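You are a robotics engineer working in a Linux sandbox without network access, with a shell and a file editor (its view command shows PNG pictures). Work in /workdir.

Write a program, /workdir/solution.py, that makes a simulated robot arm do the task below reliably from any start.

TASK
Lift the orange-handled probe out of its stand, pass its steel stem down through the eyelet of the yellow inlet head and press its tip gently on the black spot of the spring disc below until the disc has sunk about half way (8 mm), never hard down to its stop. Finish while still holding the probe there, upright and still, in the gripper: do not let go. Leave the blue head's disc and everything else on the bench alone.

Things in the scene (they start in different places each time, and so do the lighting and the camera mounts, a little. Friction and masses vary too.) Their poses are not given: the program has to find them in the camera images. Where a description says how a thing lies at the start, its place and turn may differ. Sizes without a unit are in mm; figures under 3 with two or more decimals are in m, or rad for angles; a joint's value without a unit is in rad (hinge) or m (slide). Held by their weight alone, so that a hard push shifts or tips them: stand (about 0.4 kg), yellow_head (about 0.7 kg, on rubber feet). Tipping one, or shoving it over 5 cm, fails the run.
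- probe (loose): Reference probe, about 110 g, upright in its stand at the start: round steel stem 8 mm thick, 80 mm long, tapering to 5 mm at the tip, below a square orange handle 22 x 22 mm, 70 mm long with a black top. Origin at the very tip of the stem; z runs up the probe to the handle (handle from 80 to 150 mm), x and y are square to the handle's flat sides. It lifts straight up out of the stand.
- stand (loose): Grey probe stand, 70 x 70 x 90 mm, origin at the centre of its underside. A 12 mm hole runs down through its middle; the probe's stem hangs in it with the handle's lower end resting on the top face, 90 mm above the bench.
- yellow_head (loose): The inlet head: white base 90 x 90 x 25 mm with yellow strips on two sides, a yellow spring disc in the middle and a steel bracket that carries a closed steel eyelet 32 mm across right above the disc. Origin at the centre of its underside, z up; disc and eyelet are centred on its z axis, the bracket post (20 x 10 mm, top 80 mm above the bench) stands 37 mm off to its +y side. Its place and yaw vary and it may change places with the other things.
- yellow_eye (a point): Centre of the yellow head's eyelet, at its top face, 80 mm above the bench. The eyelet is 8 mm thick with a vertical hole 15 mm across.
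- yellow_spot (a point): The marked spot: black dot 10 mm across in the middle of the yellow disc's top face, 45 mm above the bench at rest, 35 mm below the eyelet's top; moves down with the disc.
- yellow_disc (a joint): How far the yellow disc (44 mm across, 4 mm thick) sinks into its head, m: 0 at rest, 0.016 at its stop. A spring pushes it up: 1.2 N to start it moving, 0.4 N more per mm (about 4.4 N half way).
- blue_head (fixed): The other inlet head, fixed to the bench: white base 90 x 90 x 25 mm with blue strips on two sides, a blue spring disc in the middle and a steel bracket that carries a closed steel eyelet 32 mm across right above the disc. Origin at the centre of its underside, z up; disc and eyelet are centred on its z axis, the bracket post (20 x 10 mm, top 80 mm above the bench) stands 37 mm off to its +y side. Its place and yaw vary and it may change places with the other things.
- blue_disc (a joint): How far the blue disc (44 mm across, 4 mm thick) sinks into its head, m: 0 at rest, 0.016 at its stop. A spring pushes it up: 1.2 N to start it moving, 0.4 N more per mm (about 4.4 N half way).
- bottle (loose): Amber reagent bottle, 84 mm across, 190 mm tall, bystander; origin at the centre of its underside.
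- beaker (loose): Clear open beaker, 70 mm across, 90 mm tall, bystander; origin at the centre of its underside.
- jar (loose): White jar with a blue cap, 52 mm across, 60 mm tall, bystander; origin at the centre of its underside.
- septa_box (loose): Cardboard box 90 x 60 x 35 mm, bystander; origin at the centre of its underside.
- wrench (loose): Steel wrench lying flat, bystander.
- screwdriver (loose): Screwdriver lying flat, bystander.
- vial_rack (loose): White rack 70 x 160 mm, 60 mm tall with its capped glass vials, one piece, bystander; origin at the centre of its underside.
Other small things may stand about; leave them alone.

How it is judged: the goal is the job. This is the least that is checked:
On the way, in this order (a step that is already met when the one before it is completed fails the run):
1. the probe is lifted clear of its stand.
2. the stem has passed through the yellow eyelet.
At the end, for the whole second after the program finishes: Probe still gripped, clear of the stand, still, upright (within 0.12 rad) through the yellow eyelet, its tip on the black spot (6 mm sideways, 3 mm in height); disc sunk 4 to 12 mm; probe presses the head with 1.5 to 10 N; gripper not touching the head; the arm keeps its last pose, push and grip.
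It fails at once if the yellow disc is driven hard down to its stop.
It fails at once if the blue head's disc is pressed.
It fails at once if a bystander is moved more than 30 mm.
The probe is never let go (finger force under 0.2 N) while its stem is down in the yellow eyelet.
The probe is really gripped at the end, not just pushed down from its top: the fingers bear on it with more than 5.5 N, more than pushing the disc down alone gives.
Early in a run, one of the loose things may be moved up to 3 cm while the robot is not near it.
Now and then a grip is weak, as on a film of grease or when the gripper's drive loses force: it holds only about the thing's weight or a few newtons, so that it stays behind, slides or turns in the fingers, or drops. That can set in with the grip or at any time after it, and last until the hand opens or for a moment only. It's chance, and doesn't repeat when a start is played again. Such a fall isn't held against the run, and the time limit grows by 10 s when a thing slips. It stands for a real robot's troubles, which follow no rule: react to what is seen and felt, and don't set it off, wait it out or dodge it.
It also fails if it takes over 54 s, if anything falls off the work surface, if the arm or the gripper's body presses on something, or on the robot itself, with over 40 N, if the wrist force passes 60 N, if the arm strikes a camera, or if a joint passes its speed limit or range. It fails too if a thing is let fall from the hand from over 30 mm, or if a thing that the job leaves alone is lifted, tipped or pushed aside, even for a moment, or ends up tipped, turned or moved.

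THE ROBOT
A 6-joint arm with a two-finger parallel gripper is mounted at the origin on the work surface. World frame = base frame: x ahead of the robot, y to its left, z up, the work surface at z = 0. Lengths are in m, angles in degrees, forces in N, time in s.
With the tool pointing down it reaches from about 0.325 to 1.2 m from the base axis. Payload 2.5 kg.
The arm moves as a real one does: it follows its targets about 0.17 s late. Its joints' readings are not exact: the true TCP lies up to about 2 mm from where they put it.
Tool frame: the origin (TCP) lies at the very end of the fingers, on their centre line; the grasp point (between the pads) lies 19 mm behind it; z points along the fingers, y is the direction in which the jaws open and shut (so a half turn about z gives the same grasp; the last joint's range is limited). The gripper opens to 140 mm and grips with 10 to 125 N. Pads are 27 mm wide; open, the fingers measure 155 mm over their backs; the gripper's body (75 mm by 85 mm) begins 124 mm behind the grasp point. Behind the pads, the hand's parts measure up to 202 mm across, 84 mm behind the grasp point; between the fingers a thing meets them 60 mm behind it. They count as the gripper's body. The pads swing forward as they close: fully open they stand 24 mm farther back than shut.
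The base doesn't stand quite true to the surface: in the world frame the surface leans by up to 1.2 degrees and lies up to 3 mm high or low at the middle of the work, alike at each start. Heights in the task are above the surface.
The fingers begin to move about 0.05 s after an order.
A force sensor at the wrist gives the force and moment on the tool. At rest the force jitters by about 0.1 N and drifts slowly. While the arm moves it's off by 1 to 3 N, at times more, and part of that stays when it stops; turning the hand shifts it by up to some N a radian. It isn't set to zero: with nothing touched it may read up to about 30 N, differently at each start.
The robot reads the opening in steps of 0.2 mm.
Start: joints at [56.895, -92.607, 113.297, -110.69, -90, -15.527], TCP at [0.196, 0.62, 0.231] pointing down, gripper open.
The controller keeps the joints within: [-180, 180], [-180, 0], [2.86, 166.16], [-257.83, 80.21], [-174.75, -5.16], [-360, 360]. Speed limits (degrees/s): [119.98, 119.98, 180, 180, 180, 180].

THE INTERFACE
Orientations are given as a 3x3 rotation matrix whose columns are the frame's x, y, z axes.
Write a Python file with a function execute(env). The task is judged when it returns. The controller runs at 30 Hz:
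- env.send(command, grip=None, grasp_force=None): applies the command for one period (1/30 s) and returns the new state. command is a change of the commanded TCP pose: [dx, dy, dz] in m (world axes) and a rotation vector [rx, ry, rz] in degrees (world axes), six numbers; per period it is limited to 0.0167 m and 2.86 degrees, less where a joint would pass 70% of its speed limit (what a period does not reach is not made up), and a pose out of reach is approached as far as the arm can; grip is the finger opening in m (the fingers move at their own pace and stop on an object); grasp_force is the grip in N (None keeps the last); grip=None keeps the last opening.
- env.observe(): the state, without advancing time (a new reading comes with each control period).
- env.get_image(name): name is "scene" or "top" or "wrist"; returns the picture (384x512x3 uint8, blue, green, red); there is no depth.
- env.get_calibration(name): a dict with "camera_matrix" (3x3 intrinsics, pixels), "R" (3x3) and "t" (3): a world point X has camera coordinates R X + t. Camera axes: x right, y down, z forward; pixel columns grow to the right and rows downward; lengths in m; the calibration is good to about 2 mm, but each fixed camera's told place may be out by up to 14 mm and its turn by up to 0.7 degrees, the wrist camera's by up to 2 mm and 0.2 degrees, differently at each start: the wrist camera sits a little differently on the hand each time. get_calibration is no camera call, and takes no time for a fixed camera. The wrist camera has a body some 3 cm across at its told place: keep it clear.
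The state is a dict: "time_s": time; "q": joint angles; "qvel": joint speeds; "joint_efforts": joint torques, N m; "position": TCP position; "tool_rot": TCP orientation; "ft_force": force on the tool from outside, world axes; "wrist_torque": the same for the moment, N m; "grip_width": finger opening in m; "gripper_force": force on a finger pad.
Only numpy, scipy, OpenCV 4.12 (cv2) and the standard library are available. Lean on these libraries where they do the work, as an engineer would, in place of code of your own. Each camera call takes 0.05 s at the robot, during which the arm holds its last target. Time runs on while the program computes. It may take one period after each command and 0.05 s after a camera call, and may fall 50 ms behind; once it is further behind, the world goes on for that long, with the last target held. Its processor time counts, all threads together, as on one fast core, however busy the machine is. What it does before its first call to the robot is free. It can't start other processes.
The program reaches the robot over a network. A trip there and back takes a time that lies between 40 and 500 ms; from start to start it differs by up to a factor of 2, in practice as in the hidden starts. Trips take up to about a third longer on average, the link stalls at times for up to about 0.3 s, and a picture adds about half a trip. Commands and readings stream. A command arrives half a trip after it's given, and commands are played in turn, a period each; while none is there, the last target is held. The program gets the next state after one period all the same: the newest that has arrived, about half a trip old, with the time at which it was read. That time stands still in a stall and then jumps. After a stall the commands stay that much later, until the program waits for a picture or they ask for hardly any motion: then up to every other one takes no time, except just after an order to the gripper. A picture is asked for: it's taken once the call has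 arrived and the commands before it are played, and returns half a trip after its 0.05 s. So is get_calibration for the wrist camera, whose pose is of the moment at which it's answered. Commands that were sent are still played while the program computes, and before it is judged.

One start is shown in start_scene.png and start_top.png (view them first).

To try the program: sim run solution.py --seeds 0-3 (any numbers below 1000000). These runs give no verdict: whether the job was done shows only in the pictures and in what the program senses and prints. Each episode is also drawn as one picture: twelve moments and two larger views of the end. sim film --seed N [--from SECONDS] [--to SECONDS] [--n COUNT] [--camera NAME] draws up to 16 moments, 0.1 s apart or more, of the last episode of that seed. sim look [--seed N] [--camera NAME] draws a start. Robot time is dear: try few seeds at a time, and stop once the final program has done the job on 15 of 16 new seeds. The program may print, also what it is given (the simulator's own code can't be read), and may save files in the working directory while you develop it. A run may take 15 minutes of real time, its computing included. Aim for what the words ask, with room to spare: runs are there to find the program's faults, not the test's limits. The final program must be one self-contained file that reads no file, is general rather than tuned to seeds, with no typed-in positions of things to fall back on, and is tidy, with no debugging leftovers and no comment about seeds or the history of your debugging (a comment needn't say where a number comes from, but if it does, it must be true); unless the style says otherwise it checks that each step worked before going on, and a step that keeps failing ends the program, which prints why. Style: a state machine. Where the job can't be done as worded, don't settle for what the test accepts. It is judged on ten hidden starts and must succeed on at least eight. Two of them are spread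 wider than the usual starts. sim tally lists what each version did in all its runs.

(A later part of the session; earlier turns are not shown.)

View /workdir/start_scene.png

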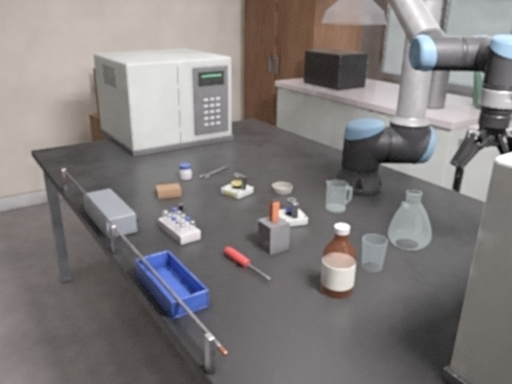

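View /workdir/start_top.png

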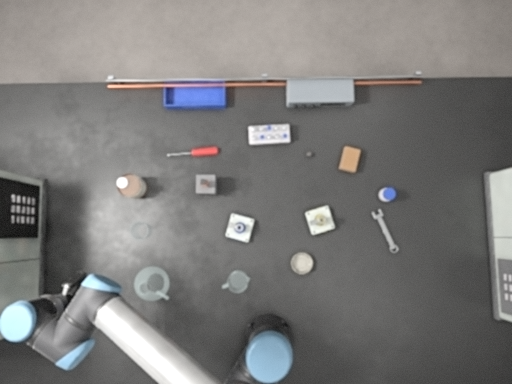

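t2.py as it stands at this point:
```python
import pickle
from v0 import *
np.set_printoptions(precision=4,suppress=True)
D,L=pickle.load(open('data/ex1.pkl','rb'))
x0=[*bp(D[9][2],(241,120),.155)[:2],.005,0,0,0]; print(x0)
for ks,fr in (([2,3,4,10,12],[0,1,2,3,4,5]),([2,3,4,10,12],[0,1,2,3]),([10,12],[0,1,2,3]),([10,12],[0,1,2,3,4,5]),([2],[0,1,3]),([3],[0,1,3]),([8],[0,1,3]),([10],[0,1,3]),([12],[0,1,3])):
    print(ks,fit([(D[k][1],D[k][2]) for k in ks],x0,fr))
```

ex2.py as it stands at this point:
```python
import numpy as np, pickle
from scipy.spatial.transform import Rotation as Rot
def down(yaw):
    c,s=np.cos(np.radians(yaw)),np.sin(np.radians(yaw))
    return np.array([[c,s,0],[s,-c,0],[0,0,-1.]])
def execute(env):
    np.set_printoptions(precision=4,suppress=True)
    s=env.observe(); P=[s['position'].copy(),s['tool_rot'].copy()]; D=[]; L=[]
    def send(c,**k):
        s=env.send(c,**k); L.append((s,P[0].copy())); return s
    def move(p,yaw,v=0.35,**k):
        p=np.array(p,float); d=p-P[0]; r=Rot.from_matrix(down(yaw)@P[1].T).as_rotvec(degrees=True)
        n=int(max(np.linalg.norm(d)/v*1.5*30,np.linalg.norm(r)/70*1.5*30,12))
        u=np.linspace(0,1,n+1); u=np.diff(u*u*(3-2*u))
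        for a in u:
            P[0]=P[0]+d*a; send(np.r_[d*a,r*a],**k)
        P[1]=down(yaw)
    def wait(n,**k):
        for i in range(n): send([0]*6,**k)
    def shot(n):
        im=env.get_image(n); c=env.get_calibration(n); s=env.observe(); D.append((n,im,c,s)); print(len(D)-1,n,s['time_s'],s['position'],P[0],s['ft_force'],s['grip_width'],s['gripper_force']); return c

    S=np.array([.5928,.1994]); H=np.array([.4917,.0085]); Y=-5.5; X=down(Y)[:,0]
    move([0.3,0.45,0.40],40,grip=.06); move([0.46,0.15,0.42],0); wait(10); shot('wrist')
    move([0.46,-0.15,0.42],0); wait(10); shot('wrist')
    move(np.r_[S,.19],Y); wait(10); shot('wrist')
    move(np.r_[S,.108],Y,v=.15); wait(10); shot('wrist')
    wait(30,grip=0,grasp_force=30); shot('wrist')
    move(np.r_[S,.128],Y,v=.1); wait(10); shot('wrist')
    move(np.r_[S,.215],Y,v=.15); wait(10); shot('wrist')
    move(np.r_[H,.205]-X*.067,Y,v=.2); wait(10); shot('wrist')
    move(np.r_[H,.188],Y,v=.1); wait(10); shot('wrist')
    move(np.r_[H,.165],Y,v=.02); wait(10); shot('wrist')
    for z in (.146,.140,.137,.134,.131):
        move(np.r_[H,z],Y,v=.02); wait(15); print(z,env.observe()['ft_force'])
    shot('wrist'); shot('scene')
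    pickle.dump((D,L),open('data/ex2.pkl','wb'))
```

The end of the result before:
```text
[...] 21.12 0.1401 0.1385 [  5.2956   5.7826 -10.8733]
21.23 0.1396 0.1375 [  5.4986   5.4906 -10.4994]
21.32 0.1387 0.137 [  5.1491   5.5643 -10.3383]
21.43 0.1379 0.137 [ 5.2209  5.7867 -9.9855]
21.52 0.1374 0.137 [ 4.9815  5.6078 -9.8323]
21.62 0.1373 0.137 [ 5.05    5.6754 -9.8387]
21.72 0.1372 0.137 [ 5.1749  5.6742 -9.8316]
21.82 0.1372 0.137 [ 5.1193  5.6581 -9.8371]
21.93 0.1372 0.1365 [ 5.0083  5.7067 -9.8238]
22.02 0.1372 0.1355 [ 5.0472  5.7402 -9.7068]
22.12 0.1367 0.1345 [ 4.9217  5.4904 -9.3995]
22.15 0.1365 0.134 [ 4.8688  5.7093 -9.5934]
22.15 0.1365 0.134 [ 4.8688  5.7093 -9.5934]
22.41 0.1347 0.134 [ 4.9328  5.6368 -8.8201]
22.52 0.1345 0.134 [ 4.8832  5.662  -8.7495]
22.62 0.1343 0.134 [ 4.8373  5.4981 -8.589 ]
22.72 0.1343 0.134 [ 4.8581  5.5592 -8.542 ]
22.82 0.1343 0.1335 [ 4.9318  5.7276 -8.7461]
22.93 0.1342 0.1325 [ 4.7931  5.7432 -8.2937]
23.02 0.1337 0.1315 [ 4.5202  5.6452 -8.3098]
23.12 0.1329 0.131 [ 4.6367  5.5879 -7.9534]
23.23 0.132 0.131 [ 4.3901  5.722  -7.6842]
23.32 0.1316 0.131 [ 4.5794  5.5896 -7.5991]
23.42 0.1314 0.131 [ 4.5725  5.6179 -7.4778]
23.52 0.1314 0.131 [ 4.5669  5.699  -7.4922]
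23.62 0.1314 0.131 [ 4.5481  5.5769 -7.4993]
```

```bash
cd /workdir; cat > solution.py <<'E'
"""Take the probe from its stand and press the yellow head's spring disc half way down with it.

All things are found with the wrist camera; the depth of the press is set by the wrist force.
Lengths are in m, forces in N; the hand's yaw and tilt are in degrees, other angles in rad.
"""
import itertools
from collections import Counter, deque, namedtuple

import cv2
import numpy as np
from scipy.ndimage import gaussian_filter1d, map_coordinates
from scipy.optimize import least_squares
from scipy.spatial.transform import Rotation

cv2.setNumThreads(1)

X, Y, Z = np.eye(3)
PERIOD = 1 / 30

# Probe, in its own frame (origin at the tip, z up the handle).
ORANGE_CENTRE = np.array([0.0, 0.0, 0.113])
ORANGE_HALF = np.array([0.011, 0.011, 0.033])
HANDLE_START = 0.080
TIP_RADIUS = 0.0025

# Stand and head; heights are above the bench.
STAND_TOP = 0.090
STAND_HOLE_RADIUS = 0.006
SCREW_HEIGHT = 0.0255
SCREW_PITCH = 0.074
SCREW_RADIUS = 0.0035
EYE_TOP = 0.080
EYE_THICKNESS = 0.008
EYE_RADIUS = 0.0075
DISC_TOP = 0.045
DISC_RADIUS = 0.022
DISC_PRELOAD = 1.2
DISC_RATE = 400.0
PRESS_DEPTH = 0.008

# Hand.
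OPENING = 0.052
GRIP_FORCE = 22.0
FIRM_GRIP_FORCE = 60.0
HELD_WIDTH = (0.017, 0.026)
GRIP_POINT = 0.097          # place of the fingertips along the probe
FINGER_ROW = 198            # below this row the wrist picture shows mostly the hand

# Routes.
SURVEY_CENTRE = np.array([0.43, 0.0, 0.42])
SURVEY_OFFSETS = [(0, 0.15), (0, -0.15), (0.16, -0.2), (0.16, 0.2), (-0.08, 0.25), (-0.08, -0.25)]
HOVER_HEIGHT = 0.195        # fingertips, clear of the probe in its stand
CARRY_HEIGHT = 0.120        # probe tip, clear of the stand and the heads
MAX_TRIES = 5


class Failure(Exception):
    """The job cannot go on."""


class Dropped(Exception):
    """The probe has left the fingers."""


# ---------------------------------------------------------------- geometry

def frame(rotation, origin):
    pose = np.eye(4)
    pose[:3, :3], pose[:3, 3] = rotation, origin
    return pose


def apply(pose, points):
    return np.asarray(points) @ pose[:3, :3].T + pose[:3, 3]


def turn(axis, angle):
    return Rotation.from_rotvec(axis * angle).as_matrix()


def hand_rotation(yaw, tilt):
    """Hand pointing down with the camera towards yaw; tilt swings the fingers that way."""
    return turn(Z, np.radians(yaw)) @ turn(Y, -np.radians(tilt)) @ np.diag([1.0, -1.0, -1.0])


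def probe_pose(rotation, handle_centre):
    return frame(rotation, handle_centre - rotation @ ORANGE_CENTRE)


def nudged(pose, change):
    """A probe pose shifted and turned along its own axes, about the handle's centre."""
    return pose @ probe_pose(Rotation.from_rotvec(change[3:]).as_matrix(), ORANGE_CENTRE + change[:3])


# ---------------------------------------------------------------- pictures

class View:
    """A white-balanced picture and the pose of the camera that took it."""

    def __init__(self, image, intrinsics, pose):
        grey = np.median(image[:FINGER_ROW:4, ::4].reshape(-1, 3), axis=0) + 1.0
        self.image = image.astype(np.float32) * (grey.mean() / grey).astype(np.float32)
        blue, green, red = cv2.split(self.image)
        self.grey = (blue + green + red) / 3
        self.warmth = red - blue
        hue = (green - blue) / np.maximum(self.warmth, 1)
        self.orange = np.clip(self.warmth / 45, 0, 1) * ((hue > 0.1) & (hue < 0.72))
        self.intrinsics = intrinsics
        self.eye = pose[:3, 3]
        self.matrix = intrinsics @ np.linalg.inv(pose)[:3]

    def project(self, points):
        pixels = np.asarray(points) @ self.matrix[:, :3].T + self.matrix[:, 3]
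        return pixels[..., :2] / pixels[..., 2:]

    def on_plane(self, pixel, height):
        ray = np.linalg.solve(self.matrix[:, :3], [pixel[0], pixel[1], 1.0])
        return self.eye + ray * (height - self.eye[2]) / ray[2]


def sample(channel, pixels):
    return map_coordinates(channel, [pixels[..., 1], pixels[..., 0]], order=1, mode="nearest")


def dark_dots(view, channel, centre, reach, radius):
    """Dark dots of the given radius on the level plane through centre, the clearest first."""
    step = radius / 3.5
    corner = np.append(centre[:2] - reach, centre[2])
    size = tuple(int(n) for n in 2 * np.ones(2) * reach / step)
    to_picture = np.column_stack([view.matrix[:, :2] * step, view.matrix @ np.append(corner, 1)])
    plan = cv2.warpPerspective(channel, to_picture, size, flags=cv2.INTER_LINEAR | cv2.WARP_INVERSE_MAP)
    dy, dx = np.mgrid[-6:7, -6:7]
    distance = np.hypot(dx, dy)
    surround = cv2.erode(plan, (np.abs(distance - 5.4) < 0.5).astype(np.uint8))
    contrast = surround - cv2.GaussianBlur(plan, (0, 0), 1.5)
    peaks = (contrast == cv2.dilate(contrast, np.ones((9, 9)))) & (contrast > 0.15 * surround + 5)
    dots = []
    for row, column in sorted(np.argwhere(peaks), key=lambda peak: -contrast[tuple(peak)]):
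        spot = np.array([column, row], float)
        dark = surround[row, column] - contrast[row, column]
        for _ in range(3):
            patch = cv2.getRectSubPix(plan, (13, 13), tuple(spot))
            weight = np.clip(surround[row, column] - patch, 0, surround[row, column] - dark) * (distance < 5.2)
            spot += np.array([(weight * dx).sum(), (weight * dy).sum()]) / max(weight.sum(), 1)
        dots.append(corner + np.append(spot * step, 0))
    return np.array(dots).reshape(-1, 3)


# ---------------------------------------------------------------- finding the head

def screw_square(centre, yaw):
    angles = yaw + np.pi / 4 + np.arange(4) * np.pi / 2
    return centre + SCREW_PITCH / np.sqrt(2) * np.column_stack([np.cos(angles), np.sin(angles), np.zeros(4)])


def is_yellow(view, base):
    """Whether the disc of the head standing at base is yellow rather than blue."""
    grid = np.mgrid[-1:1:15j, -1:1:15j].reshape(2, -1).T * DISC_RADIUS
    pixels = view.project(base + np.column_stack([grid, np.full(len(grid), DISC_TOP)]))
    warmth = sample(view.warmth, pixels)
    return np.mean(warmth > 30) > 0.04 + np.mean(warmth < -30)


def find_yellow_head(view, near, reach):
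    """Centre of the yellow head's underside, from the square of screws on its base; or None."""
    dots = dark_dots(view, view.grey, near + SCREW_HEIGHT * Z, reach, SCREW_RADIUS)[:80]
    squares = []
    for a, b in itertools.permutations(dots, 2):
        side = b - a
        if abs(np.hypot(side[0], side[1]) - SCREW_PITCH) > 0.004:
            continue
        centre, yaw = (a + b + np.cross(Z, side)) / 2, np.arctan2(side[1], side[0])
        gaps = np.linalg.norm(screw_square(centre, yaw)[:, None] - dots, axis=2)
        seen = gaps.min(axis=1) < 0.004
        if seen.sum() >= 3 and is_yellow(view, centre - SCREW_HEIGHT * Z):
            squares.append((seen.sum() - gaps.min(axis=1)[seen].sum(), centre, yaw, seen, gaps.argmin(axis=1)))
    if not squares:
        return None
    _, centre, yaw, seen, nearest = max(squares, key=lambda square: square[0])
    pixels = view.project(dots[nearest[seen]])

    def misfit(p):
        error = (view.project(screw_square(p[:3], p[3])[seen]) - pixels) / 0.2
        return np.append(error, (p[2] - centre[2]) / 0.005)

    return least_squares(misfit, np.append(centre, yaw), x_scale=0.01).x[:3] - SCREW_HEIGHT * Z


def find_hole(view, channel, near, radius, within):
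    """Centre of the dark hole that lies within the given distance of near; or None."""
    dots = dark_dots(view, channel, near, within + 3 * radius, radius)
    return next((dot for dot in dots if np.linalg.norm(dot - near) < within), None)


# ---------------------------------------------------------------- finding the probe

def orange_faces(view, pose):
    """Normals, in the probe's frame, of the handle's orange faces that the camera sees."""
    eye = apply(np.linalg.inv(pose), view.eye) - ORANGE_CENTRE
    return [normal for normal in (X, -X, Y, -Y, -Z) if normal @ eye > np.abs(normal) @ ORANGE_HALF]


def overlap(views, pose, last_row=384):
    """How well the orange in the pictures matches the handle at pose, from 0 to 1."""
    common = total = 0.0
    for view in views:
        centre = view.project(apply(pose, ORANGE_CENTRE))
        if not (0 < centre[0] < 512 and 0 < centre[1] < last_row):
            continue
        drawn = np.zeros(view.orange.shape, np.uint8)
        for normal in orange_faces(view, pose):
            u, v = np.roll(normal, 1), np.roll(normal, 2)
            corners = ORANGE_CENTRE + ORANGE_HALF * (normal + np.array([u + v, u - v, -u - v, v - u]))
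            cv2.fillConvexPoly(drawn, np.int32(view.project(apply(pose, corners)) * 16), 1, shift=4)
        left, top, width, height = cv2.boundingRect(drawn)
        window = np.s_[max(top - 8, 0):top + height + 8, max(left - 8, 0):left + width + 8]
        common += np.minimum(drawn[window], view.orange[window]).sum()
        total += np.maximum(drawn[window], view.orange[window]).sum()
    return common / (total + 30)


Edges = namedtuple("Edges", "view points normals pixels weight")


def edge_profiles(view, pose, points, along, outward, reach):
    """Picture normals of edges of the probe, and rows of pixels that cross them outwards."""
    pixels = view.project(apply(pose, points))
    tangents = view.project(apply(pose, points + 1e-3 * along)) - pixels
    normals = tangents[:, ::-1] * [1, -1] / np.linalg.norm(tangents, axis=1, keepdims=True)
    normals *= np.sign(np.sum(normals * (view.project(apply(pose, points + 1e-3 * outward)) - pixels), axis=1))[:, None]
    offsets = np.arange(-reach, reach + 0.1, 0.2)
    return normals, pixels[:, None] + offsets[:, None] * normals[:, None]


def slope(channel, rows, blur):
    return gaussian_filter1d(sample(channel, rows), blur / 0.2, order=1, axis=1, mode="nearest") / 0.2


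def handle_edges(view, pose, reach):
    """Where the outline of the orange faces lies in the picture, within reach pixels of pose."""
    faces = orange_faces(view, pose)
    points, along, outward = [], [], []
    for face, beyond in itertools.product(faces, (X, -X, Y, -Y, Z, -Z)):
        if face @ beyond == 0 and not any(beyond @ other == 1 for other in faces):
            direction = np.cross(face, beyond)
            for place in np.linspace(-0.7, 0.7, 7):
                points.append(ORANGE_CENTRE + ORANGE_HALF * (face + beyond + place * direction))
                along.append(direction)
                outward.append(beyond)
    points, along, outward = (np.array(a).reshape(-1, 3) for a in (points, along, outward))
    normals, rows = edge_profiles(view, pose, points, along, outward, reach)
    # Colour tells which edge it is; brightness, which is sharper, tells just where.
    fall = np.maximum(-slope(view.warmth, rows, 1.0), 0)
    sharpness = np.hypot(slope(view.grey, rows, 0.5), slope(view.warmth, rows, 0.5))
    best = np.arange(len(points)), np.argmax(fall * sharpness, axis=1)
    clear = fall[best] > 4
    return Edges(view, points[clear], normals[clear], rows[best][clear], 0.8)


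def tip_edge(view, pose, reach):
    """Where the stem ends in the picture, if it stands out from what is behind it."""
    points = TIP_RADIUS * X + np.outer([-0.4, 0, 0.4], TIP_RADIUS * Y)
    normals, rows = edge_profiles(view, pose, points, Y, -Z, reach)
    change = np.abs(slope(view.grey, rows, 0.6).mean(axis=0))
    best = np.argmax(change)
    clear = np.full(len(points), change[best] > 7 and 0 < best < len(change) - 1)
    return Edges(view, points[clear], normals[clear], rows[clear, best], 1.2)


def fit_probe(views, guess, spread, with_tip=False):
    """The probe's pose that fits the pictures; spread is how far guess may be out, along its six axes."""
    spread = np.asarray(spread, float)
    scaled = np.zeros(6)
    for reach in (7, 4, 3):
        pose = nudged(guess, scaled * spread)
        edges = [handle_edges(view, pose, reach) for view in views]
        if with_tip and reach < 7:
            edges += [tip_edge(view, pose, reach) for view in views]

        def misfit(scaled):
            pose = nudged(guess, scaled * spread)
            errors = [e.weight * np.sum((e.view.project(apply(pose, e.points)) - e.pixels) * e.normals, axis=1)
                      for e in edges]
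            return np.concatenate([np.arcsinh(2 * error) / 2 for error in errors] + [scaled])

        scaled = least_squares(misfit, scaled, method="lm", xtol=1e-3, ftol=1e-3).x
    return nudged(guess, scaled * spread)


STANDING_SPREAD = (0.02, 0.02, 0.005, 0.005, 0.005, 0.5)


def probe_guesses(view):
    """Poses of the probe that would explain one of the orange patches in the picture."""
    mask = (view.orange[:FINGER_ROW + 30] > 0.6).astype(np.uint8)
    _, _, stats, centres = cv2.connectedComponentsWithStats(mask)
    for area, centre in zip(stats[1:, cv2.CC_STAT_AREA], centres[1:]):
        if 20 < area < 2500:
            standing = view.on_plane(centre, STAND_TOP - HANDLE_START + ORANGE_CENTRE[2])
            for yaw in np.radians([-30, 0, 30]):
                yield probe_pose(turn(Z, yaw), standing)


def find_probe(views, near=None):
    """The probe's pose from one or more pictures; or None."""
    guesses = [guess for view in views for guess in probe_guesses(view)]
    if near is not None:
        guesses = [near] + [guess for guess in guesses if np.linalg.norm((guess - near)[:2, 3]) < 0.06]
    guesses.sort(key=lambda pose: -overlap(views, pose, FINGER_ROW + 15))
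    fits = [fit_probe(views, guess, STANDING_SPREAD) for guess in guesses[:3]]
    scores = [overlap(views, pose, FINGER_ROW + 15) for pose in fits]
    return fits[np.argmax(scores)] if fits and max(scores) > 0.45 else None


# ---------------------------------------------------------------- the arm

class Arm:
    """Moves the hand along smooth paths and takes readings once it has come to rest."""

    def __init__(self, env):
        self.env = env
        self.holding = False
        self.forces = deque(maxlen=7)
        self.take(env.observe())
        self.target = self.pose()
        self.yaw, self.tilt = np.degrees(np.arctan2(self.target[1, 0], self.target[0, 0])), 0.0
        self.orders = {}
        calibration = env.get_calibration("wrist")
        self.intrinsics = np.asarray(calibration["camera_matrix"])
        self.camera = np.linalg.inv(frame(calibration["R"], calibration["t"]) @ self.pose())

    def take(self, state):
        if not self.forces or state["time_s"] > self.state["time_s"]:
            self.forces.append(state["ft_force"])
        self.state = state
        if self.holding and state["grip_width"] < HELD_WIDTH[0]:
            self.holding = False
            raise Dropped

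    def pose(self):
        return frame(self.state["tool_rot"], self.state["position"])

    def position(self):
        """The commanded position."""
        return self.target[:3, 3].copy()

    def step(self, pose):
        shift = pose[:3, 3] - self.target[:3, 3]
        swing = Rotation.from_matrix(pose[:3, :3] @ self.target[:3, :3].T).as_rotvec(degrees=True)
        self.target, orders, self.orders = pose, self.orders, {}
        self.take(self.env.send(np.append(shift, swing), **orders))

    def wait(self, periods):
        for _ in range(periods):
            self.step(self.target)

    def set_fingers(self, opening, force=GRIP_FORCE):
        self.orders = {"grip": opening, "grasp_force": force}

    def move(self, position, yaw=None, tilt=None, speed=0.35, acceleration=1.2):
        start = np.append(self.position(), [self.yaw, self.tilt])
        goal = np.append(position, [self.yaw if yaw is None else yaw, self.tilt if tilt is None else tilt])
        distance, angle = np.linalg.norm((goal - start)[:3]), np.linalg.norm((goal - start)[3:])
        duration = max(1.5 * distance / speed, np.sqrt(6 * distance / acceleration), 1.5 * angle / 80, 0.1)
        for share in np.linspace(0, 1, int(np.ceil(duration / PERIOD)) + 1)[1:]:
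            point = start + (goal - start) * share ** 2 * (3 - 2 * share)
            self.yaw, self.tilt = point[3:]
            self.step(frame(hand_rotation(self.yaw, self.tilt), point[:3]))

    def move_to_height(self, height, **pace):
        self.move(np.append(self.position()[:2], height), **pace)

    def is_still(self):
        return np.abs(self.state["qvel"]).max() < 1.0

    def lag(self):
        """How far the hand is from its target, a turn counting as the sweep of the probe's tip."""
        error = np.linalg.inv(self.target) @ self.pose()
        return max(np.linalg.norm(error[:3, 3]), 0.1 * Rotation.from_matrix(error[:3, :3]).magnitude())

    def look(self):
        """A wrist picture taken at rest on the target, making up any motion the controller cut short."""
        self.wait(9)
        for _ in range(5):
            image = self.env.get_image("wrist")
            self.take(self.env.observe())
            if self.is_still() and self.lag() < 0.0015:
                return View(image, self.intrinsics, self.pose() @ self.camera)
            if self.is_still():
                goal, self.target = self.target, self.pose()
                self.catch_up(goal)
            self.wait(6)
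        raise Failure("the arm does not reach its target")

    def catch_up(self, goal):
        start = self.target
        swing = Rotation.from_matrix(goal[:3, :3] @ start[:3, :3].T).as_rotvec()
        for share in np.linspace(0, 1, 16)[1:]:
            self.step(frame(turn(swing, share) @ start[:3, :3], start[:3, 3] + share * (goal - start)[:3, 3]))

    def feel(self):
        """The mean wrist force once the hand has come to rest."""
        for _ in range(60):
            if self.is_still() and self.lag() < 0.0007:
                break
            self.wait(1)
        self.forces.clear()
        while len(self.forces) < self.forces.maxlen:
            self.wait(1)
        return np.mean(self.forces, axis=0)

    def lower(self, height, zero, lead, limit, speed=0.04):
        """Go straight down to height; stop and return False if the force passes limit.

        The target never runs more than lead below the last reading, which bounds the overshoot
        into an obstacle however late the readings come.
        """
        for _ in range(450):
            if np.linalg.norm(np.mean(list(self.forces)[-3:], axis=0) - zero) > limit:
                if np.linalg.norm(self.feel() - zero) > 0.8 * limit:
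                    return False
            level = self.target[2, 3]
            if level <= height:
                return True
            level = min(level, max(height, level - speed * PERIOD, self.state["position"][2] - lead))
            self.step(frame(self.target[:3, :3], np.append(self.position()[:2], level)))
        return False


# ---------------------------------------------------------------- the job

class Job:
    """The state machine: each state does one step, checks it and returns the next state."""

    def __init__(self, env):
        self.arm = Arm(env)
        self.head = None        # centre of the yellow head's underside
        self.eye = None         # centre of the top of its eyelet
        self.stand = None       # centre of the top of the stand's hole
        self.probe = None       # pose of the loose probe in the world
        self.held = None        # pose of the gripped probe in the hand
        self.zero = None        # wrist force with the probe hanging free
        self.trouble = ""

    def run(self):
        state, visits = self.survey, Counter()
        while state is not None:
            visits[state] += 1
            if visits[state] > MAX_TRIES:
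                raise Failure(f"'{state.__name__}' was tried {MAX_TRIES} times; last trouble: {self.trouble}")
            print(f"{self.arm.state['time_s']:5.1f} s  {state.__name__}")
            try:
                state = state()
            except Dropped:
                state = self.setback("the probe left the fingers", self.clear_away)

    def setback(self, trouble, state):
        self.trouble = trouble
        print(f"         {trouble}")
        return state

    # -- the probe in the hand

    def tip(self):
        return (self.arm.target @ self.held)[:3, 3]

    def hand_height(self, tip_height):
        return self.arm.position()[2] + tip_height - self.tip()[2]

    def move_tip(self, point, **pace):
        """Bring the tip to point with the probe upright."""
        axis = self.held[:3, 2]
        tilt = np.degrees(np.arctan2(axis[0], -axis[2]))
        self.arm.move(point - hand_rotation(self.arm.yaw, tilt) @ self.held[:3, 3], tilt=tilt, **pace)

    def has_slipped(self, view):
        """Whether the probe has moved in the fingers; if so its place there is measured anew."""
        hand = self.arm.pose()
        before = hand @ self.held
        guesses = [nudged(before, np.array([0, 0, slide, 0, 0, 0])) for slide in np.arange(-0.05, 0.026, 0.005)]
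        guess = max(guesses, key=lambda pose: overlap([view], pose))
        now = fit_probe([view], guess, (0.0004, 0.0004, 0.02, 0, 0.1, 0))
        change = np.linalg.inv(before) @ now
        slide, pitch = apply(change, ORANGE_CENTRE)[2] - ORANGE_CENTRE[2], change[0, 2]
        print(f"DBG slide {slide*1000:.1f} pitch {pitch:.3f} ov {overlap([view], now):.2f} gf {self.arm.state['gripper_force']:.1f}")
        if abs(slide) < 0.004 and abs(pitch) < 0.04:
            return False
        self.held = np.linalg.inv(hand) @ now
        return True

    def grip_is_weak(self):
        return self.arm.state["gripper_force"] < 0.5 * GRIP_FORCE

    def view_target(self, top):
        """Hold the probe beside a hole so that the camera sees both, and measure the tip."""
        aside = -0.065 * turn(Z, np.radians(self.arm.yaw)) @ X
        self.move_tip(np.append(top[:2], self.head[2] + CARRY_HEIGHT) + aside, speed=0.25, acceleration=0.8)
        view = self.arm.look()
        slipped = self.has_slipped(view)
        hand = self.arm.pose()
        old = self.held
        self.held = np.linalg.inv(hand) @ fit_probe([view], hand @ self.held, (0.001, 0.001, 0.001, 0, 0.02, 0), True)
        print("DBG tip", (old[:3, 3] * 1000).round(1), (self.held[:3, 3] * 1000).round(1))
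        return view, slipped

    # -- states

    def survey(self):
        """Look over the bench from above until the probe and the yellow head are both found."""
        self.arm.set_fingers(OPENING)
        views = []
        for offset in SURVEY_OFFSETS:
            self.arm.move(SURVEY_CENTRE + np.append(offset, 0), yaw=0, tilt=0, speed=0.45)
            views.append(self.arm.look())
            if self.head is None:
                self.head = find_yellow_head(views[-1], views[-1].on_plane((256, 100), 0), np.array([0.24, 0.45]))
            self.probe = find_probe(views[-3:]) if len(views) > 1 else None
            if self.head is not None and self.probe is not None:
                print("DBG", self.head.round(4), self.probe[:3, 3].round(4))
                return self.inspect
        raise Failure("the " + ("yellow head" if self.head is None else "probe") + " is not to be seen")

    def grasp_yaw(self):
        return (np.degrees(np.arctan2(self.probe[1, 0], self.probe[0, 0])) + 45) % 90 - 45

    def inspect(self):
        """Measure the probe from close by: from one side, then from above."""
        centre = apply(self.probe, ORANGE_CENTRE)
        aside = turn(Z, np.radians(self.grasp_yaw())) @ [-0.10, -np.copysign(0.09, centre[1]), 0]
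        views = []
        for offset in (aside + 0.02 * Z, np.zeros(3)):
            self.arm.move(np.append(self.probe[:2, 3], HOVER_HEIGHT) + offset, self.grasp_yaw(), 0, speed=0.45)
            views.append(self.arm.look())
            probe = find_probe(views, self.probe)
            if probe is None:
                return self.setback("the probe is not where it was seen", self.survey)
            self.probe = probe
            print("DBG", self.probe[:3, 3].round(4), round(self.grasp_yaw(), 1), overlap(views, probe))
        self.stand = apply(self.probe, HANDLE_START * Z)
        return self.grasp

    def grasp(self):
        """Close the fingers on the handle and note how the probe sits between them."""
        arm = self.arm
        point = apply(self.probe, GRIP_POINT * Z)
        arm.move(np.append(point[:2], arm.position()[2]), self.grasp_yaw())
        arm.move(point, speed=0.15)
        arm.wait(4)
        arm.set_fingers(0.0)
        arm.wait(12)
        view = arm.look()
        if not HELD_WIDTH[0] < arm.state["grip_width"] < HELD_WIDTH[1] or self.grip_is_weak():
            return self.setback(f"the fingers did not take hold of the handle {arm.state['grip_width']} {arm.state['gripper_force']}", self.release)
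        hand = arm.pose()
        seen = np.linalg.inv(hand) @ self.probe
        axis = seen[:3, 2] * [1, 0, 1] / np.hypot(seen[0, 2], seen[2, 2])
        square_to_pads = probe_pose(np.column_stack([np.cross(-Y, axis), -Y, axis]),
                                    apply(seen, ORANGE_CENTRE) * [1, 0, 1])
        fitted = fit_probe([view], hand @ square_to_pads, (0.002, 0.003, 0.001, 0.002, 0.015, 0))
        self.held = np.linalg.inv(hand) @ fitted
        print("DBG held", (seen[:3, 3] * 1000).round(1), (self.held[:3, 3] * 1000).round(1), self.held[0, 2].round(3), overlap([view], fitted), arm.state['grip_width'], arm.state['gripper_force'])
        arm.holding = True
        return self.lift

    def lift(self):
        """Draw the probe straight up out of the stand and see that it came along."""
        self.arm.move_to_height(self.hand_height(self.stand[2] - STAND_TOP + CARRY_HEIGHT), speed=0.15, acceleration=0.6)
        if self.has_slipped(self.arm.look()) or self.grip_is_weak():
            return self.setback("the grip is weak", self.seat)
        return self.aim

    def aim(self):
        """Measure the eyelet and the tip in one picture, then bring the tip over the eyelet."""
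        view, slipped = self.view_target(self.head)
        if slipped or self.grip_is_weak():
            return self.setback("the grip is weak", self.carry_back)
        head = find_yellow_head(view, self.head, 0.12)
        if head is None:
            self.head = self.head + 0.015 * turn(Z, self.arm.state["time_s"]) @ X
            return self.setback("the yellow head is not to be seen", self.aim)
        self.head, self.eye = head, head + EYE_TOP * Z
        hole = find_hole(view, view.image[..., 0].copy(), self.eye - EYE_THICKNESS / 2 * Z, EYE_RADIUS, 0.002)
        print("DBG head", head.round(4), None if hole is None else ((hole - head)[:2] * 1000).round(1))
        if hole is not None:
            self.eye[:2] = hole[:2]
        self.move_tip(np.append(self.eye[:2], self.tip()[2]), acceleration=0.8)
        self.move_tip(self.eye + 0.012 * Z, acceleration=0.6)
        if self.has_slipped(self.arm.look()) or self.grip_is_weak():
            return self.setback("the grip is weak", self.withdraw)
        return self.insert

    def insert(self):
        """Feel the tip through the eyelet and on to just above the disc."""
        arm = self.arm
        self.zero = arm.feel()
        if not (arm.lower(self.hand_height(self.eye[2] + 0.005), self.zero, 0.008, 3.0)
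                and arm.lower(self.hand_height(self.eye[2] - 0.007), self.zero, 0.0035, 3.0)):
            arm.move_to_height(self.hand_height(self.head[2] + CARRY_HEIGHT))
            return self.setback("the tip caught on the eyelet", self.aim)
        arm.lower(self.hand_height(self.head[2] + DISC_TOP + 0.005), self.zero, 0.009, 2.0)
        force = arm.feel()
        print("DBG free", (force - self.zero).round(2))
        if abs(force[2] - self.zero[2]) < 0.8:
            self.zero = force
        return self.press

    def disc_depth(self):
        """How far the disc is sunk, by its spring's force; None if it is not touched."""
        force = self.arm.feel() - self.zero
        print("DBG geo", round((self.head[2] + DISC_TOP - self.tip()[2]) * 1000, 1), force.round(2), self.arm.state['gripper_force'])
        return max(force[2] - DISC_PRELOAD, 0) / DISC_RATE if force[2] > 0.6 * DISC_PRELOAD else None

    def press(self):
        """Step down until the spring's force says that the disc is half way."""
        depth, squeezed = self.disc_depth(), False
        for _ in range(7):
            if depth is not None and abs(depth - PRESS_DEPTH) < 0.001:
                return self.hold
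            step = PRESS_DEPTH if depth is None else PRESS_DEPTH - depth
            if self.tip()[2] - step < self.head[2] + DISC_TOP - PRESS_DEPTH - 0.016:
                break
            self.arm.move(self.arm.position() - step * Z, speed=0.025)
            before, depth = depth, self.disc_depth()
            if before is not None and step > 0.002 and (depth or 0) - before < 0.4 * step:
                if squeezed:
                    break
                self.arm.set_fingers(0.0, FIRM_GRIP_FORCE)
                squeezed = True
        self.has_slipped(self.arm.look())
        return self.setback("the disc does not follow the hand", self.withdraw)

    def hold(self):
        """Check that grip and push stay as they are, and finish."""
        self.has_slipped(self.arm.look())
        depth = self.disc_depth()
        if self.grip_is_weak():
            return self.setback("the grip is weak", self.withdraw)
        if depth is None or abs(depth - PRESS_DEPTH) > 0.002:
            return self.setback("the push did not last", self.press)
        print(f"Done: holding the disc {depth * 1000:.1f} mm down.")
        return None

    def withdraw(self):
        """Take the probe up out of the eyelet, gripping harder."""
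        self.arm.set_fingers(0.0, FIRM_GRIP_FORCE)
        self.arm.move_to_height(self.hand_height(self.head[2] + CARRY_HEIGHT), speed=0.1, acceleration=0.3)
        self.has_slipped(self.arm.look())
        return self.carry_back

    def carry_back(self):
        """Bring the tip over the stand's hole."""
        self.arm.set_fingers(0.0, FIRM_GRIP_FORCE)
        self.arm.move_to_height(self.hand_height(self.head[2] + CARRY_HEIGHT), acceleration=0.4)
        view, _ = self.view_target(self.stand)
        hole = find_hole(view, view.grey, self.stand, STAND_HOLE_RADIUS, 0.04)
        if hole is None:
            return self.setback("the stand's hole is not to be seen", self.carry_back)
        self.stand = hole
        self.move_tip(np.append(hole[:2], self.head[2] + CARRY_HEIGHT), acceleration=0.6)
        return self.seat

    def seat(self):
        """Lower the probe into the stand, so that it can be gripped afresh."""
        arm = self.arm
        arm.set_fingers(0.0)
        arm.move_to_height(min(arm.position()[2], self.hand_height(self.stand[2] + 0.008)))
        zero = arm.feel()
        if not arm.lower(self.hand_height(self.stand[2] - 0.006), zero, 0.004, 4.0):
            return self.setback("the tip caught on the stand", self.carry_back)
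        arm.move_to_height(self.hand_height(self.stand[2] - HANDLE_START + 0.008), speed=0.08)
        arm.lower(self.hand_height(self.stand[2] - HANDLE_START + 0.001), zero, 0.004, 4.0)
        self.probe = probe_pose(turn(Z, np.radians(arm.yaw)), self.stand + (ORANGE_CENTRE[2] - HANDLE_START) * Z)
        return self.release

    def release(self):
        """Open the hand and rise clear of the probe."""
        self.arm.holding = False
        self.arm.wait(5)
        self.arm.set_fingers(OPENING)
        self.arm.wait(12)
        self.arm.move_to_height(HOVER_HEIGHT)
        return self.inspect

    def clear_away(self):
        """After losing the probe: rise and look for it."""
        self.arm.set_fingers(OPENING)
        self.arm.move_to_height(0.25)
        return self.survey


def execute(env):
    try:
        Job(env).run()
    except Failure as failure:
        print(f"Stopped: {failure}.")
E
cat > rec.py <<'E'

_execute = execute
def execute(env):
    import pickle, os, time
    class Rec:
        def __init__(s): s.L=[]; s.D=[]; s.cal=None
        def observe(s): return env.observe()
        def send(s,c,**k):
            r=env.send(c,**k); s.L.append((r,np.array(c),k)); return r
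        def get_calibration(s,n):
            s.cal=(env.get_calibration(n),env.observe()); return s.cal[0]
        def get_image(s,n):
            t=env.observe()['time_s']; im=env.get_image(n); s.D.append((im,env.observe(),t)); return im
    r=Rec(); name='data/run_%d.pkl'%(time.time()*1000)
    try: _execute(r)
    finally:
        print('DBG file',name,'pics',len(r.D),'pic wait %.2f'%np.median([d[1]['time_s']-d[2] for d in r.D]))
        pickle.dump((r.cal,r.D,r.L),open(name,'wb'))
E
cat > t4.py <<'E'
import pickle,time
from solution import *
np.set_printoptions(precision=4,suppress=True,linewidth=200)
D=pickle.load(open('data/ex1.pkl','rb'))[0][2:]; D2,L=pickle.load(open('data/ex2.pkl','rb')); D+=D2[:-1]
V=[View(im,c['camera_matrix'],np.linalg.inv(frame(c['R'],c['t']))) for n,im,c,s in D]
for k,v in enumerate(V):
    t=time.time(); h=find_yellow_head(v,v.on_plane((256,100),0),np.array([.24,.45])); t=time.time()-t
    e=None if h is None else find_hole(v,v.image[...,0].copy(),h+.076*Z,EYE_RADIUS,.003)
    print(k,h,None if e is None else (e-h)*1000,round(t,2))
for ks in ([11,12],[0],[10],[10,8],[10,13],[1],[2]):
    t=time.time(); vs=[V[k] for k in ks]; p=find_probe(vs); t=time.time()-t
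    print(ks,None if p is None else (p[:3,3],np.arctan2(p[1,0],p[0,0]),overlap(vs,p)),t)
P=find_probe([V[11],V[12]])
hand=lambda k:frame(D[k][3]['tool_rot'],D[k][3]['position'])
sq=probe_pose(np.diag([1,-1,-1.]),np.array([0,0,.108-.01-.113]))
held=np.linalg.inv(hand(15))@fit_probe([V[15]],hand(15)@sq,(0.002, 0.003, 0.001, 0.002, 0.015, 0)); print(held)
for k in range(15,22):
    b=hand(k)@held; t=time.time(); now=fit_probe([V[k]],b,(0.0004, 0.0004, 0.02, 0, 0.1, 0)); c=np.linalg.inv(b)@now
    n2=np.linalg.inv(hand(k))@fit_probe([V[k]],b,(0.001, 0.001, 0.001, 0, 0.02, 0),True)
    print(k,(apply(c,ORANGE_CENTRE)-ORANGE_CENTRE)*1000,c[0,2],overlap([V[k]],now),n2[:3,3]*1000,len(tip_edge(V[k],b,4).points),time.time()-t)
E
python3 t4.py
```

```text
0 [ 0.4911  0.0082 -0.0017] [-1.0801  1.0061 76.    ] 0.18
1 [ 0.4909  0.0078 -0.0002] [-1.1277  0.8214 76.    ] 0.04
2 [0.4904 0.0082 0.0004] [-1.1467  0.8422 76.    ] 0.05
3 [0.4928 0.008  0.0009] [-0.8924  0.1424 76.    ] 0.04
4 [0.4925 0.0071 0.0006] [-0.9773  0.9708 76.    ] 0.04
5 [0.4927 0.0083 0.0003] [-0.9509  0.2219 76.    ] 0.04
6 None None 0.03
7 None None 0.03
8 None None 0.03
9 [ 0.4907  0.0078 -0.0008] [-1.067 -0.422 76.   ] 0.04
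10 [ 0.4908  0.0084 -0.0004] [-0.8525 -0.5175 76.    ] 0.03
11 [ 0.4888  0.0258 -0.0021] [-0.9296  0.402  76.    ] 0.04
12 [ 0.4882  0.0255 -0.0009] [-1.1532  2.4838 76.    ] 0.04
13 [0.492  0.009  0.0023] None 0.04
14 None None 0.03
15 None None 0.03
16 None None 0.03
17 None None 0.03
18 [0.4909 0.0081 0.0005] [-1.1154  0.9796 76.    ] 0.04
19 [0.4908 0.0079 0.0008] None 0.04
20 [0.4906 0.0078 0.0007] None 0.03
21 [0.4904 0.0076 0.0004] None 0.03
[11, 12] (array([0.5943, 0.2009, 0.0103]), np.float64(-0.11405717812957253), np.float32(0.68867207)) 0.17896127700805664
[0] (array([0.5937, 0.2001, 0.0114]), np.float64(-0.11434019222888034), np.float32(0.76316863)) 0.11851334571838379
[10] None 0.12319445610046387
[10, 8] None 0.2190263271331787
[10, 13] (array([0.5933, 0.1992, 0.0099]), np.float64(-0.10105061420266531), np.float32(0.63276637)) 0.20341038703918457
[1] (array([0.5935, 0.2   , 0.0091]), np.float64(-0.10082468551059141), np.float32(0.84379506)) 0.11546468734741211
[2] (array([0.5936, 0.201 , 0.0082]), np.float64(-0.10336984578880207), np.float32(0.8849802)) 0.12909984588623047
[[ 0.9999  0.     -0.0164  0.0017]
 [-0.     -1.     -0.      0.0014]
 [-0.0164  0.     -0.9999  0.098 ]
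 [ 0.      0.      0.      1.    ]]
15 [-0.0842  0.0028 -0.8439] -0.008628741749802143 0.7615382 [ 2.3698  1.4554 98.1654] 3 0.0527491569519043
16 [-0.0725  0.0295 -0.9691] -0.003991584439247231 0.76497316 [ 2.1218  1.4148 98.221 ] 0 0.05521845817565918
17 [-0.0285 -0.0203 -0.4487] -0.004336178847935865 0.78747827 [ 2.2684  1.4524 98.0936] 3 0.05443882942199707
18 [-0.0614  0.0212 -0.9763] -0.007331413070558501 0.77909666 [ 2.6114  1.4053 98.176 ] 3 0.05434870719909668
19 [ 0.0255  0.0583 -0.4318] 0.0002380482811602737 0.8021919 [ 2.5186  1.332  98.0939] 3 0.05536365509033203
20 [ 0.0172  0.0487 -0.6456] -0.0018580057256405214 0.7929297 [ 2.2558  1.3755 98.1098] 3 0.053366899490356445
21 [-0.0105 -0.0543 -0.7687] -0.002338155250353631 0.72858876 [ 2.8495  1.5711 98.1676] 3 0.05955386161804199
```

```bash
cd /workdir; cat > t5.py <<'E'
exec(open('t4.py').read().split("for k,v in")[0])
P=find_probe([V[11],V[12],V[13]])
I=[]
for k in (10,8,6,13,11,18,21,1):
    v=V[k]; c=v.project(apply(P,ORANGE_CENTRE)).astype(int) if k<15 else np.array([246,205])
    w=np.s_[c[1]-32:c[1]+32,c[0]-32:c[0]+32]
    I.append(np.vstack([cv2.resize(np.uint8(np.clip(a[w],0,255)),None,fx=3,fy=3,interpolation=0) for a in (v.image,np.dstack([v.orange*255]*3),np.dstack([v.warmth*2]*3))]))
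    print(k,overlap([v],P),[round(overlap([v],g),2) for g in probe_guesses(v)])
cv2.imwrite('m.png',np.hstack(I))
for g in probe_guesses(V[10]):
    f=fit_probe([V[10]],g,STANDING_SPREAD); print(g[:3,3],f[:3,3],overlap([V[10]],f))
E
python3 t5.py
```

View /workdir/m.png

```text
10 0.64454967 [np.float32(0.17), np.float32(0.18), np.float32(0.19), np.float32(0.16), np.float32(0.12), np.float32(0.15)]
8 0.6454758 [np.float32(0.19), np.float32(0.16), np.float32(0.18), np.float32(0.18), np.float32(0.15), np.float32(0.16), np.float32(0.37), np.float32(0.4), np.float32(0.39), np.float32(0.06), np.float32(0.05), np.float32(0.06)]
6 0.6284689 [np.float32(0.21), np.float32(0.19), np.float32(0.21), np.float32(0.17), np.float32(0.17), np.float32(0.19)]
13 0.5888326 [np.float32(0.17), np.float32(0.15), np.float32(0.18), np.float32(0.12), np.float32(0.11), np.float32(0.12), np.float32(0.4), np.float32(0.42), np.float32(0.41)]
11 0.44809645 [np.float32(0.28), np.float32(0.28), np.float32(0.23), np.float32(0.32), np.float32(0.34), np.float32(0.32), np.float32(0.16), np.float32(0.17), np.float32(0.18), np.float32(0.34), np.float32(0.37), np.float32(0.35), np.float32(0.15), np.float32(0.14), np.float32(0.14)]
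18 0.0 [np.float32(0.15), np.float32(0.15), np.float32(0.17), np.float32(0.37), np.float32(0.35), np.float32(0.41)]
21 0.0 [np.float32(0.47), np.float32(0.45), np.float32(0.44), np.float32(0.3), np.float32(0.28), np.float32(0.31)]
1 0.8345031 [np.float32(0.43), np.float32(0.43), np.float32(0.38), np.float32(0.58), np.float32(0.63), np.float32(0.55)]
[0.5899 0.3654 0.01  ] [0.5851 0.3666 0.01  ] 0.18061158
[0.5899 0.3654 0.01  ] [0.5906 0.3587 0.0098] 0.17272352
[0.5899 0.3654 0.01  ] [0.584  0.3543 0.0099] 0.14225231
[0.5837 0.2001 0.01  ] [0.5932 0.1993 0.0094] 0.652926
[0.5837 0.2001 0.01  ] [0.5933 0.1993 0.0093] 0.6536666
[0.5837 0.2001 0.01  ] [0.593  0.1992 0.0102] 0.6610521
```

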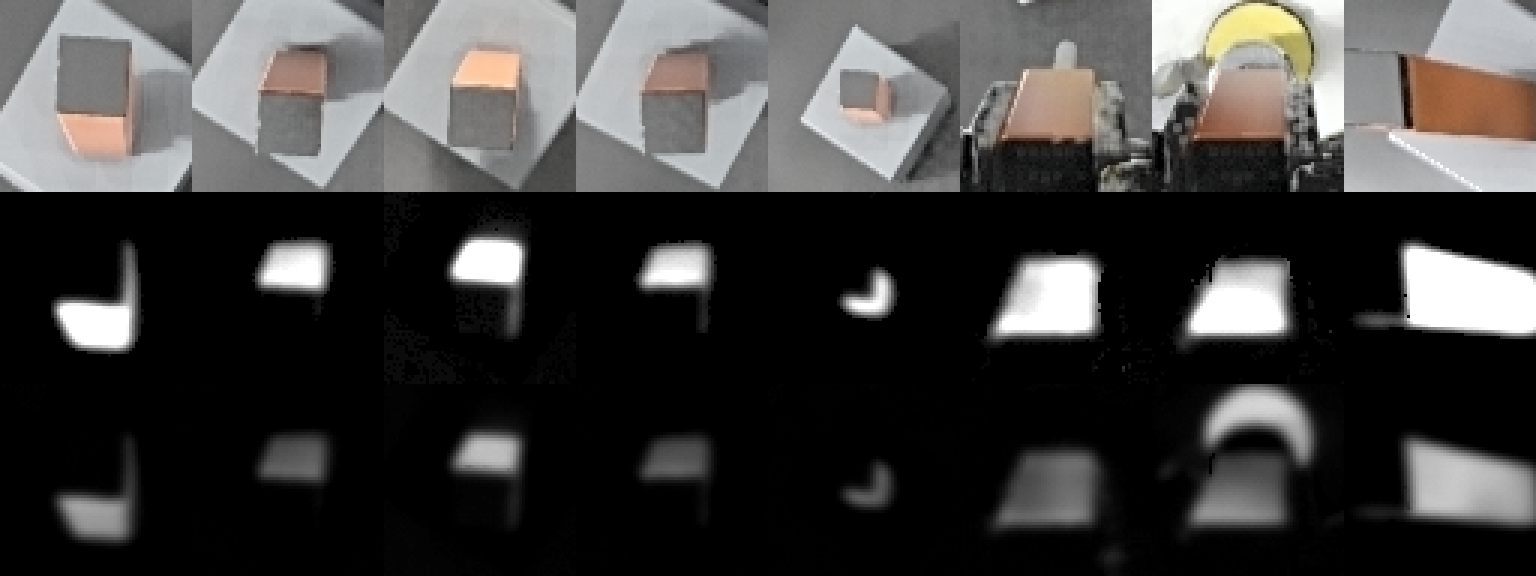

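```bash
cd /workdir; python3 - <<'E'
s=open('solution.py').read()
s=s.replace("""            for yaw in np.radians([-30, 0, 30]):
                yield probe_pose(turn(Z, yaw), standing)
""","""            away = (standing - view.eye) * [1, 1, 0]
            for yaw in np.radians([-30, 0, 30]):
                yield probe_pose(turn(Z, yaw), standing + ORANGE_HALF[0] * away / np.linalg.norm(away))
""")
open('solution.py','w').write(s)
E
python3 t4.py | sed -n 23,29p
cat > go.sh <<'E'
#!/bin/bash
cd /workdir; cat solution.py rec.py > dev.py; sim run dev.py --seeds $1 | tee -a log.txt
E
chmod +x go.sh; ./go.sh 1-4
```

```text
[11, 12] (array([0.5943, 0.2009, 0.0103]), np.float64(-0.12428927158672878), np.float32(0.68780774)) 0.1866910457611084
[0] (array([0.5944, 0.2   , 0.011 ]), np.float64(-0.12549441789099097), np.float32(0.7599106)) 0.12372040748596191
[10] (array([0.5933, 0.1994, 0.0089]), np.float64(-0.09369827008231837), np.float32(0.65712655)) 0.12212538719177246
[10, 8] (array([0.5932, 0.1991, 0.0099]), np.float64(-0.11297134490237504), np.float32(0.6730774)) 0.1648545265197754
[10, 13] (array([0.5932, 0.1992, 0.0098]), np.float64(-0.10631867350190252), np.float32(0.647172)) 0.16265106201171875
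[1] (array([0.5935, 0.2   , 0.0091]), np.float64(-0.10568438039765213), np.float32(0.8427753)) 0.12877869606018066
[2] (array([0.5936, 0.2011, 0.008 ]), np.float64(-0.10506172930601156), np.float32(0.88505036)) 0.13905930519104004
seed 1: ran (20.6 s, 0.06 s of it while the program computed)
  peaks (forces smoothed over 0.04 s; joint_speed as a share of its limit): {'wrist_N': 7.15, 'joint_speed': 0.44}
  printed:
      0.0 s  survey
    DBG [ 0.5905  0.3116 -0.0026] [0.5405 0.0653 0.01  ]
      4.0 s  inspect
    DBG [0.5403 0.0665 0.0094] -4.6 0.6536333
    DBG [0.5398 0.0654 0.0121] -5.9 0.6726487
      6.8 s  grasp
    DBG held [-0.  -0.1 97.3] [ 2.5 -0.2 97.5] -0.016 0.7349148 0.021526 22.580077576467374
      8.8 s  lift
    DBG slide -1.5 pitch -0.010 ov 0.72 gf 21.9
     10.3 s  aim
    DBG slide -3.5 pitch 0.005 ov 0.58 gf 21.9
    DBG tip [ 2.5 -0.2 97.5] [ 3.3 -0.  97.9]
    DBG head [ 0.6133  0.3011 -0.0033] [0.2 0.9]
    DBG slide 0.1 pitch 0.009 ov 0.68 gf 21.9
     14.1 s  insert
    DBG free [-0.04 -0.05 -0.1 ]
     16.7 s  press
    DBG geo -5.0 [-0.07 -0.01  0.13] 21.856015920639038
    DBG geo 3.0 [-0.47 -0.35  2.97] 22.08680659532547
    DBG geo 6.6 [-0.71 -0.69  4.44] 22.217541933059692
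     18.6 s  hold
    DBG slide -0.6 pitch 0.003 ov 0.70 gf 22.2
    DBG geo 6.6 [-0.74 -0.72  4.42] 22.216929495334625
    Done: holding the disc 8.0 mm down.
    DBG file data/run_1799218087580.pkl pics 9 pic wait 0.12
seed 2: ran (24.31 s, 0.11 s of it while the program computed)
  peaks (forces smoothed over 0.04 s; joint_speed as a share of its limit): {'wrist_N': 5.3, 'joint_speed': 0.44}
  printed:
      0.0 s  survey
    DBG [0.5628 0.0831 0.    ] [ 0.5241 -0.2952  0.013 ]
      4.1 s  inspect
    DBG [ 0.525  -0.2955  0.009 ] 9.8 0.6578289
    DBG [ 0.5238 -0.2944  0.016 ] 11.0 0.66682786
      7.4 s  grasp
    DBG held [ 0.  -0.  97.3] [-0.6  1.2 97.4] -0.008 0.7930239 0.021526 23.430388569831848
      9.3 s  lift
    DBG slide -1.3 pitch -0.006 ov 0.76 gf 22.9
     10.9 s  aim
    DBG slide -1.3 pitch -0.021 ov 0.75 gf 22.9
    DBG tip [-0.6  1.2 97.4] [ 1.2  0.8 97.5]
    DBG head [ 5.771e-01  9.390e-02 -2.000e-04] [-0.3  1.2]
    DBG slide -0.3 pitch -0.000 ov 0.78 gf 22.9
     15.4 s  insert
    DBG free [ 0.12  0.02 -0.03]
     18.3 s  press
    DBG geo -5.0 [-0.08  0.05  0.06] 22.874195873737335
    DBG geo 3.0 [-0.19 -0.01  2.1 ] 23.10226857662201
    DBG geo 8.7 [-0.15 -0.07  3.7 ] 24.493584036827087
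    DBG geo 10.5 [-0.08 -0.03  3.88] 25.558646321296692
    DBG geo 11.8 [-0.09 -0.06  3.94] 26.33283108472824
    DBG geo 12.9 [ 0.02 -0.2   4.08] 27.081725299358368
     22.2 s  hold
    DBG slide 0.2 pitch -0.040 ov 0.69 gf 27.1
    DBG geo 12.9 [-0.04 -0.2   4.1 ] 27.084377110004425
    Done: holding the disc 7.3 mm down.
    DBG file data/run_1799218087462.pkl pics 10 pic wait 0.17
seed 3: ran (21.93 s)
  peaks (forces smoothed over 0.04 s; joint_speed as a share of its limit): {'wrist_N': 12.1, 'joint_speed': 0.44}
  printed:
      0.0 s  survey
    DBG [ 0.4747  0.3204 -0.0037] [ 0.4606 -0.0893  0.0112]
      4.0 s  inspect
    DBG [ 0.4601 -0.0905  0.0092] -12.0 0.6884351
    DBG [ 0.4596 -0.0901  0.012 ] -14.5 0.6662938
      6.9 s  grasp
    DBG held [-0.  -0.2 97.5] [ 1.2  1.  97.3] -0.018 0.7434104 0.021526 22.87044882774353
      8.8 s  lift
    DBG slide 0.2 pitch -0.001 ov 0.75 gf 22.1
     10.4 s  aim
    DBG slide 1.4 pitch -0.015 ov 0.64 gf 22.1
    DBG tip [ 1.2  1.  97.3] [ 2.3  1.  97.1]
    DBG head [ 0.4949  0.312  -0.0036] [0.3 1. ]
    DBG slide -0.0 pitch 0.021 ov 0.69 gf 22.1
     15.4 s  insert
    DBG free [ 0.07  0.13 -0.02]
     17.9 s  press
    DBG geo -5.0 [ 0.   -0.08  0.09] 22.09561139345169
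    DBG geo 3.0 [-0.42 -0.42  2.27] 22.260940968990326
    DBG geo 8.3 [-0.77 -0.79  4.38] 22.418949007987976
     19.9 s  hold
    DBG slide -10.5 pitch -0.086 ov 0.55 gf 22.4
    DBG geo 18.4 [-0.88 -0.7   4.43] 22.419420182704926
    Done: holding the disc 8.1 mm down.
    DBG file data/run_1799218087651.pkl pics 9 pic wait 0.14
seed 4: ran (20.49 s, 0.06 s of it while the program computed)
  peaks (forces smoothed over 0.04 s; joint_speed as a share of its limit): {'wrist_N': 4.65, 'joint_speed': 0.44}
  printed:
      0.0 s  survey
    DBG [ 4.898e-01 -4.000e-02  4.000e-04] [ 0.517  -0.2061  0.0096]
      4.0 s  inspect
    DBG [ 0.5174 -0.2065  0.0086] 9.8 0.7064465
    DBG [ 0.5165 -0.206   0.0127] 7.0 0.69978476
      7.1 s  grasp
    DBG held [ 0.1 -0.1 97.3] [ 0.7  0.2 97.1] -0.014 0.7774701 0.021526 23.379949629306793
      9.0 s  lift
    DBG slide -0.6 pitch -0.007 ov 0.79 gf 22.8
     10.6 s  aim
    DBG slide 0.7 pitch -0.017 ov 0.67 gf 22.8
    DBG tip [ 0.7  0.2 97.1] [ 1.8 -0.1 96.7]
    DBG head [ 5.07e-01 -4.94e-02 -5.00e-04] [-0.4  1.1]
    DBG slide -0.9 pitch 0.003 ov 0.73 gf 22.8
     14.0 s  insert
    DBG free [-0.28 -0.16 -0.14]
     16.5 s  press
    DBG geo -5.0 [0.11 0.01 0.1 ] 22.829909920692444
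    DBG geo 3.0 [0.01 0.29 2.63] 23.10518592596054
    DBG geo 7.4 [-0.31  0.12  4.27] 23.270477056503296
     18.5 s  hold
    DBG slide -9.3 pitch -0.080 ov 0.64 gf 23.3
    DBG geo 16.3 [-0.35  0.14  4.36] 23.27789604663849
    Done: holding the disc 7.9 mm down.
    DBG file data/run_1799218087472.pkl pics 10 pic wait 0.12
seed 1 drawn, picture: /workdir/pics/film_7_1.png
seed 2 drawn, picture: /workdir/pics/film_7_2.png
seed 3 drawn, picture: /workdir/pics/film_7_3.png
seed 4 drawn, picture: /workdir/pics/film_7_4.png
4 run
```

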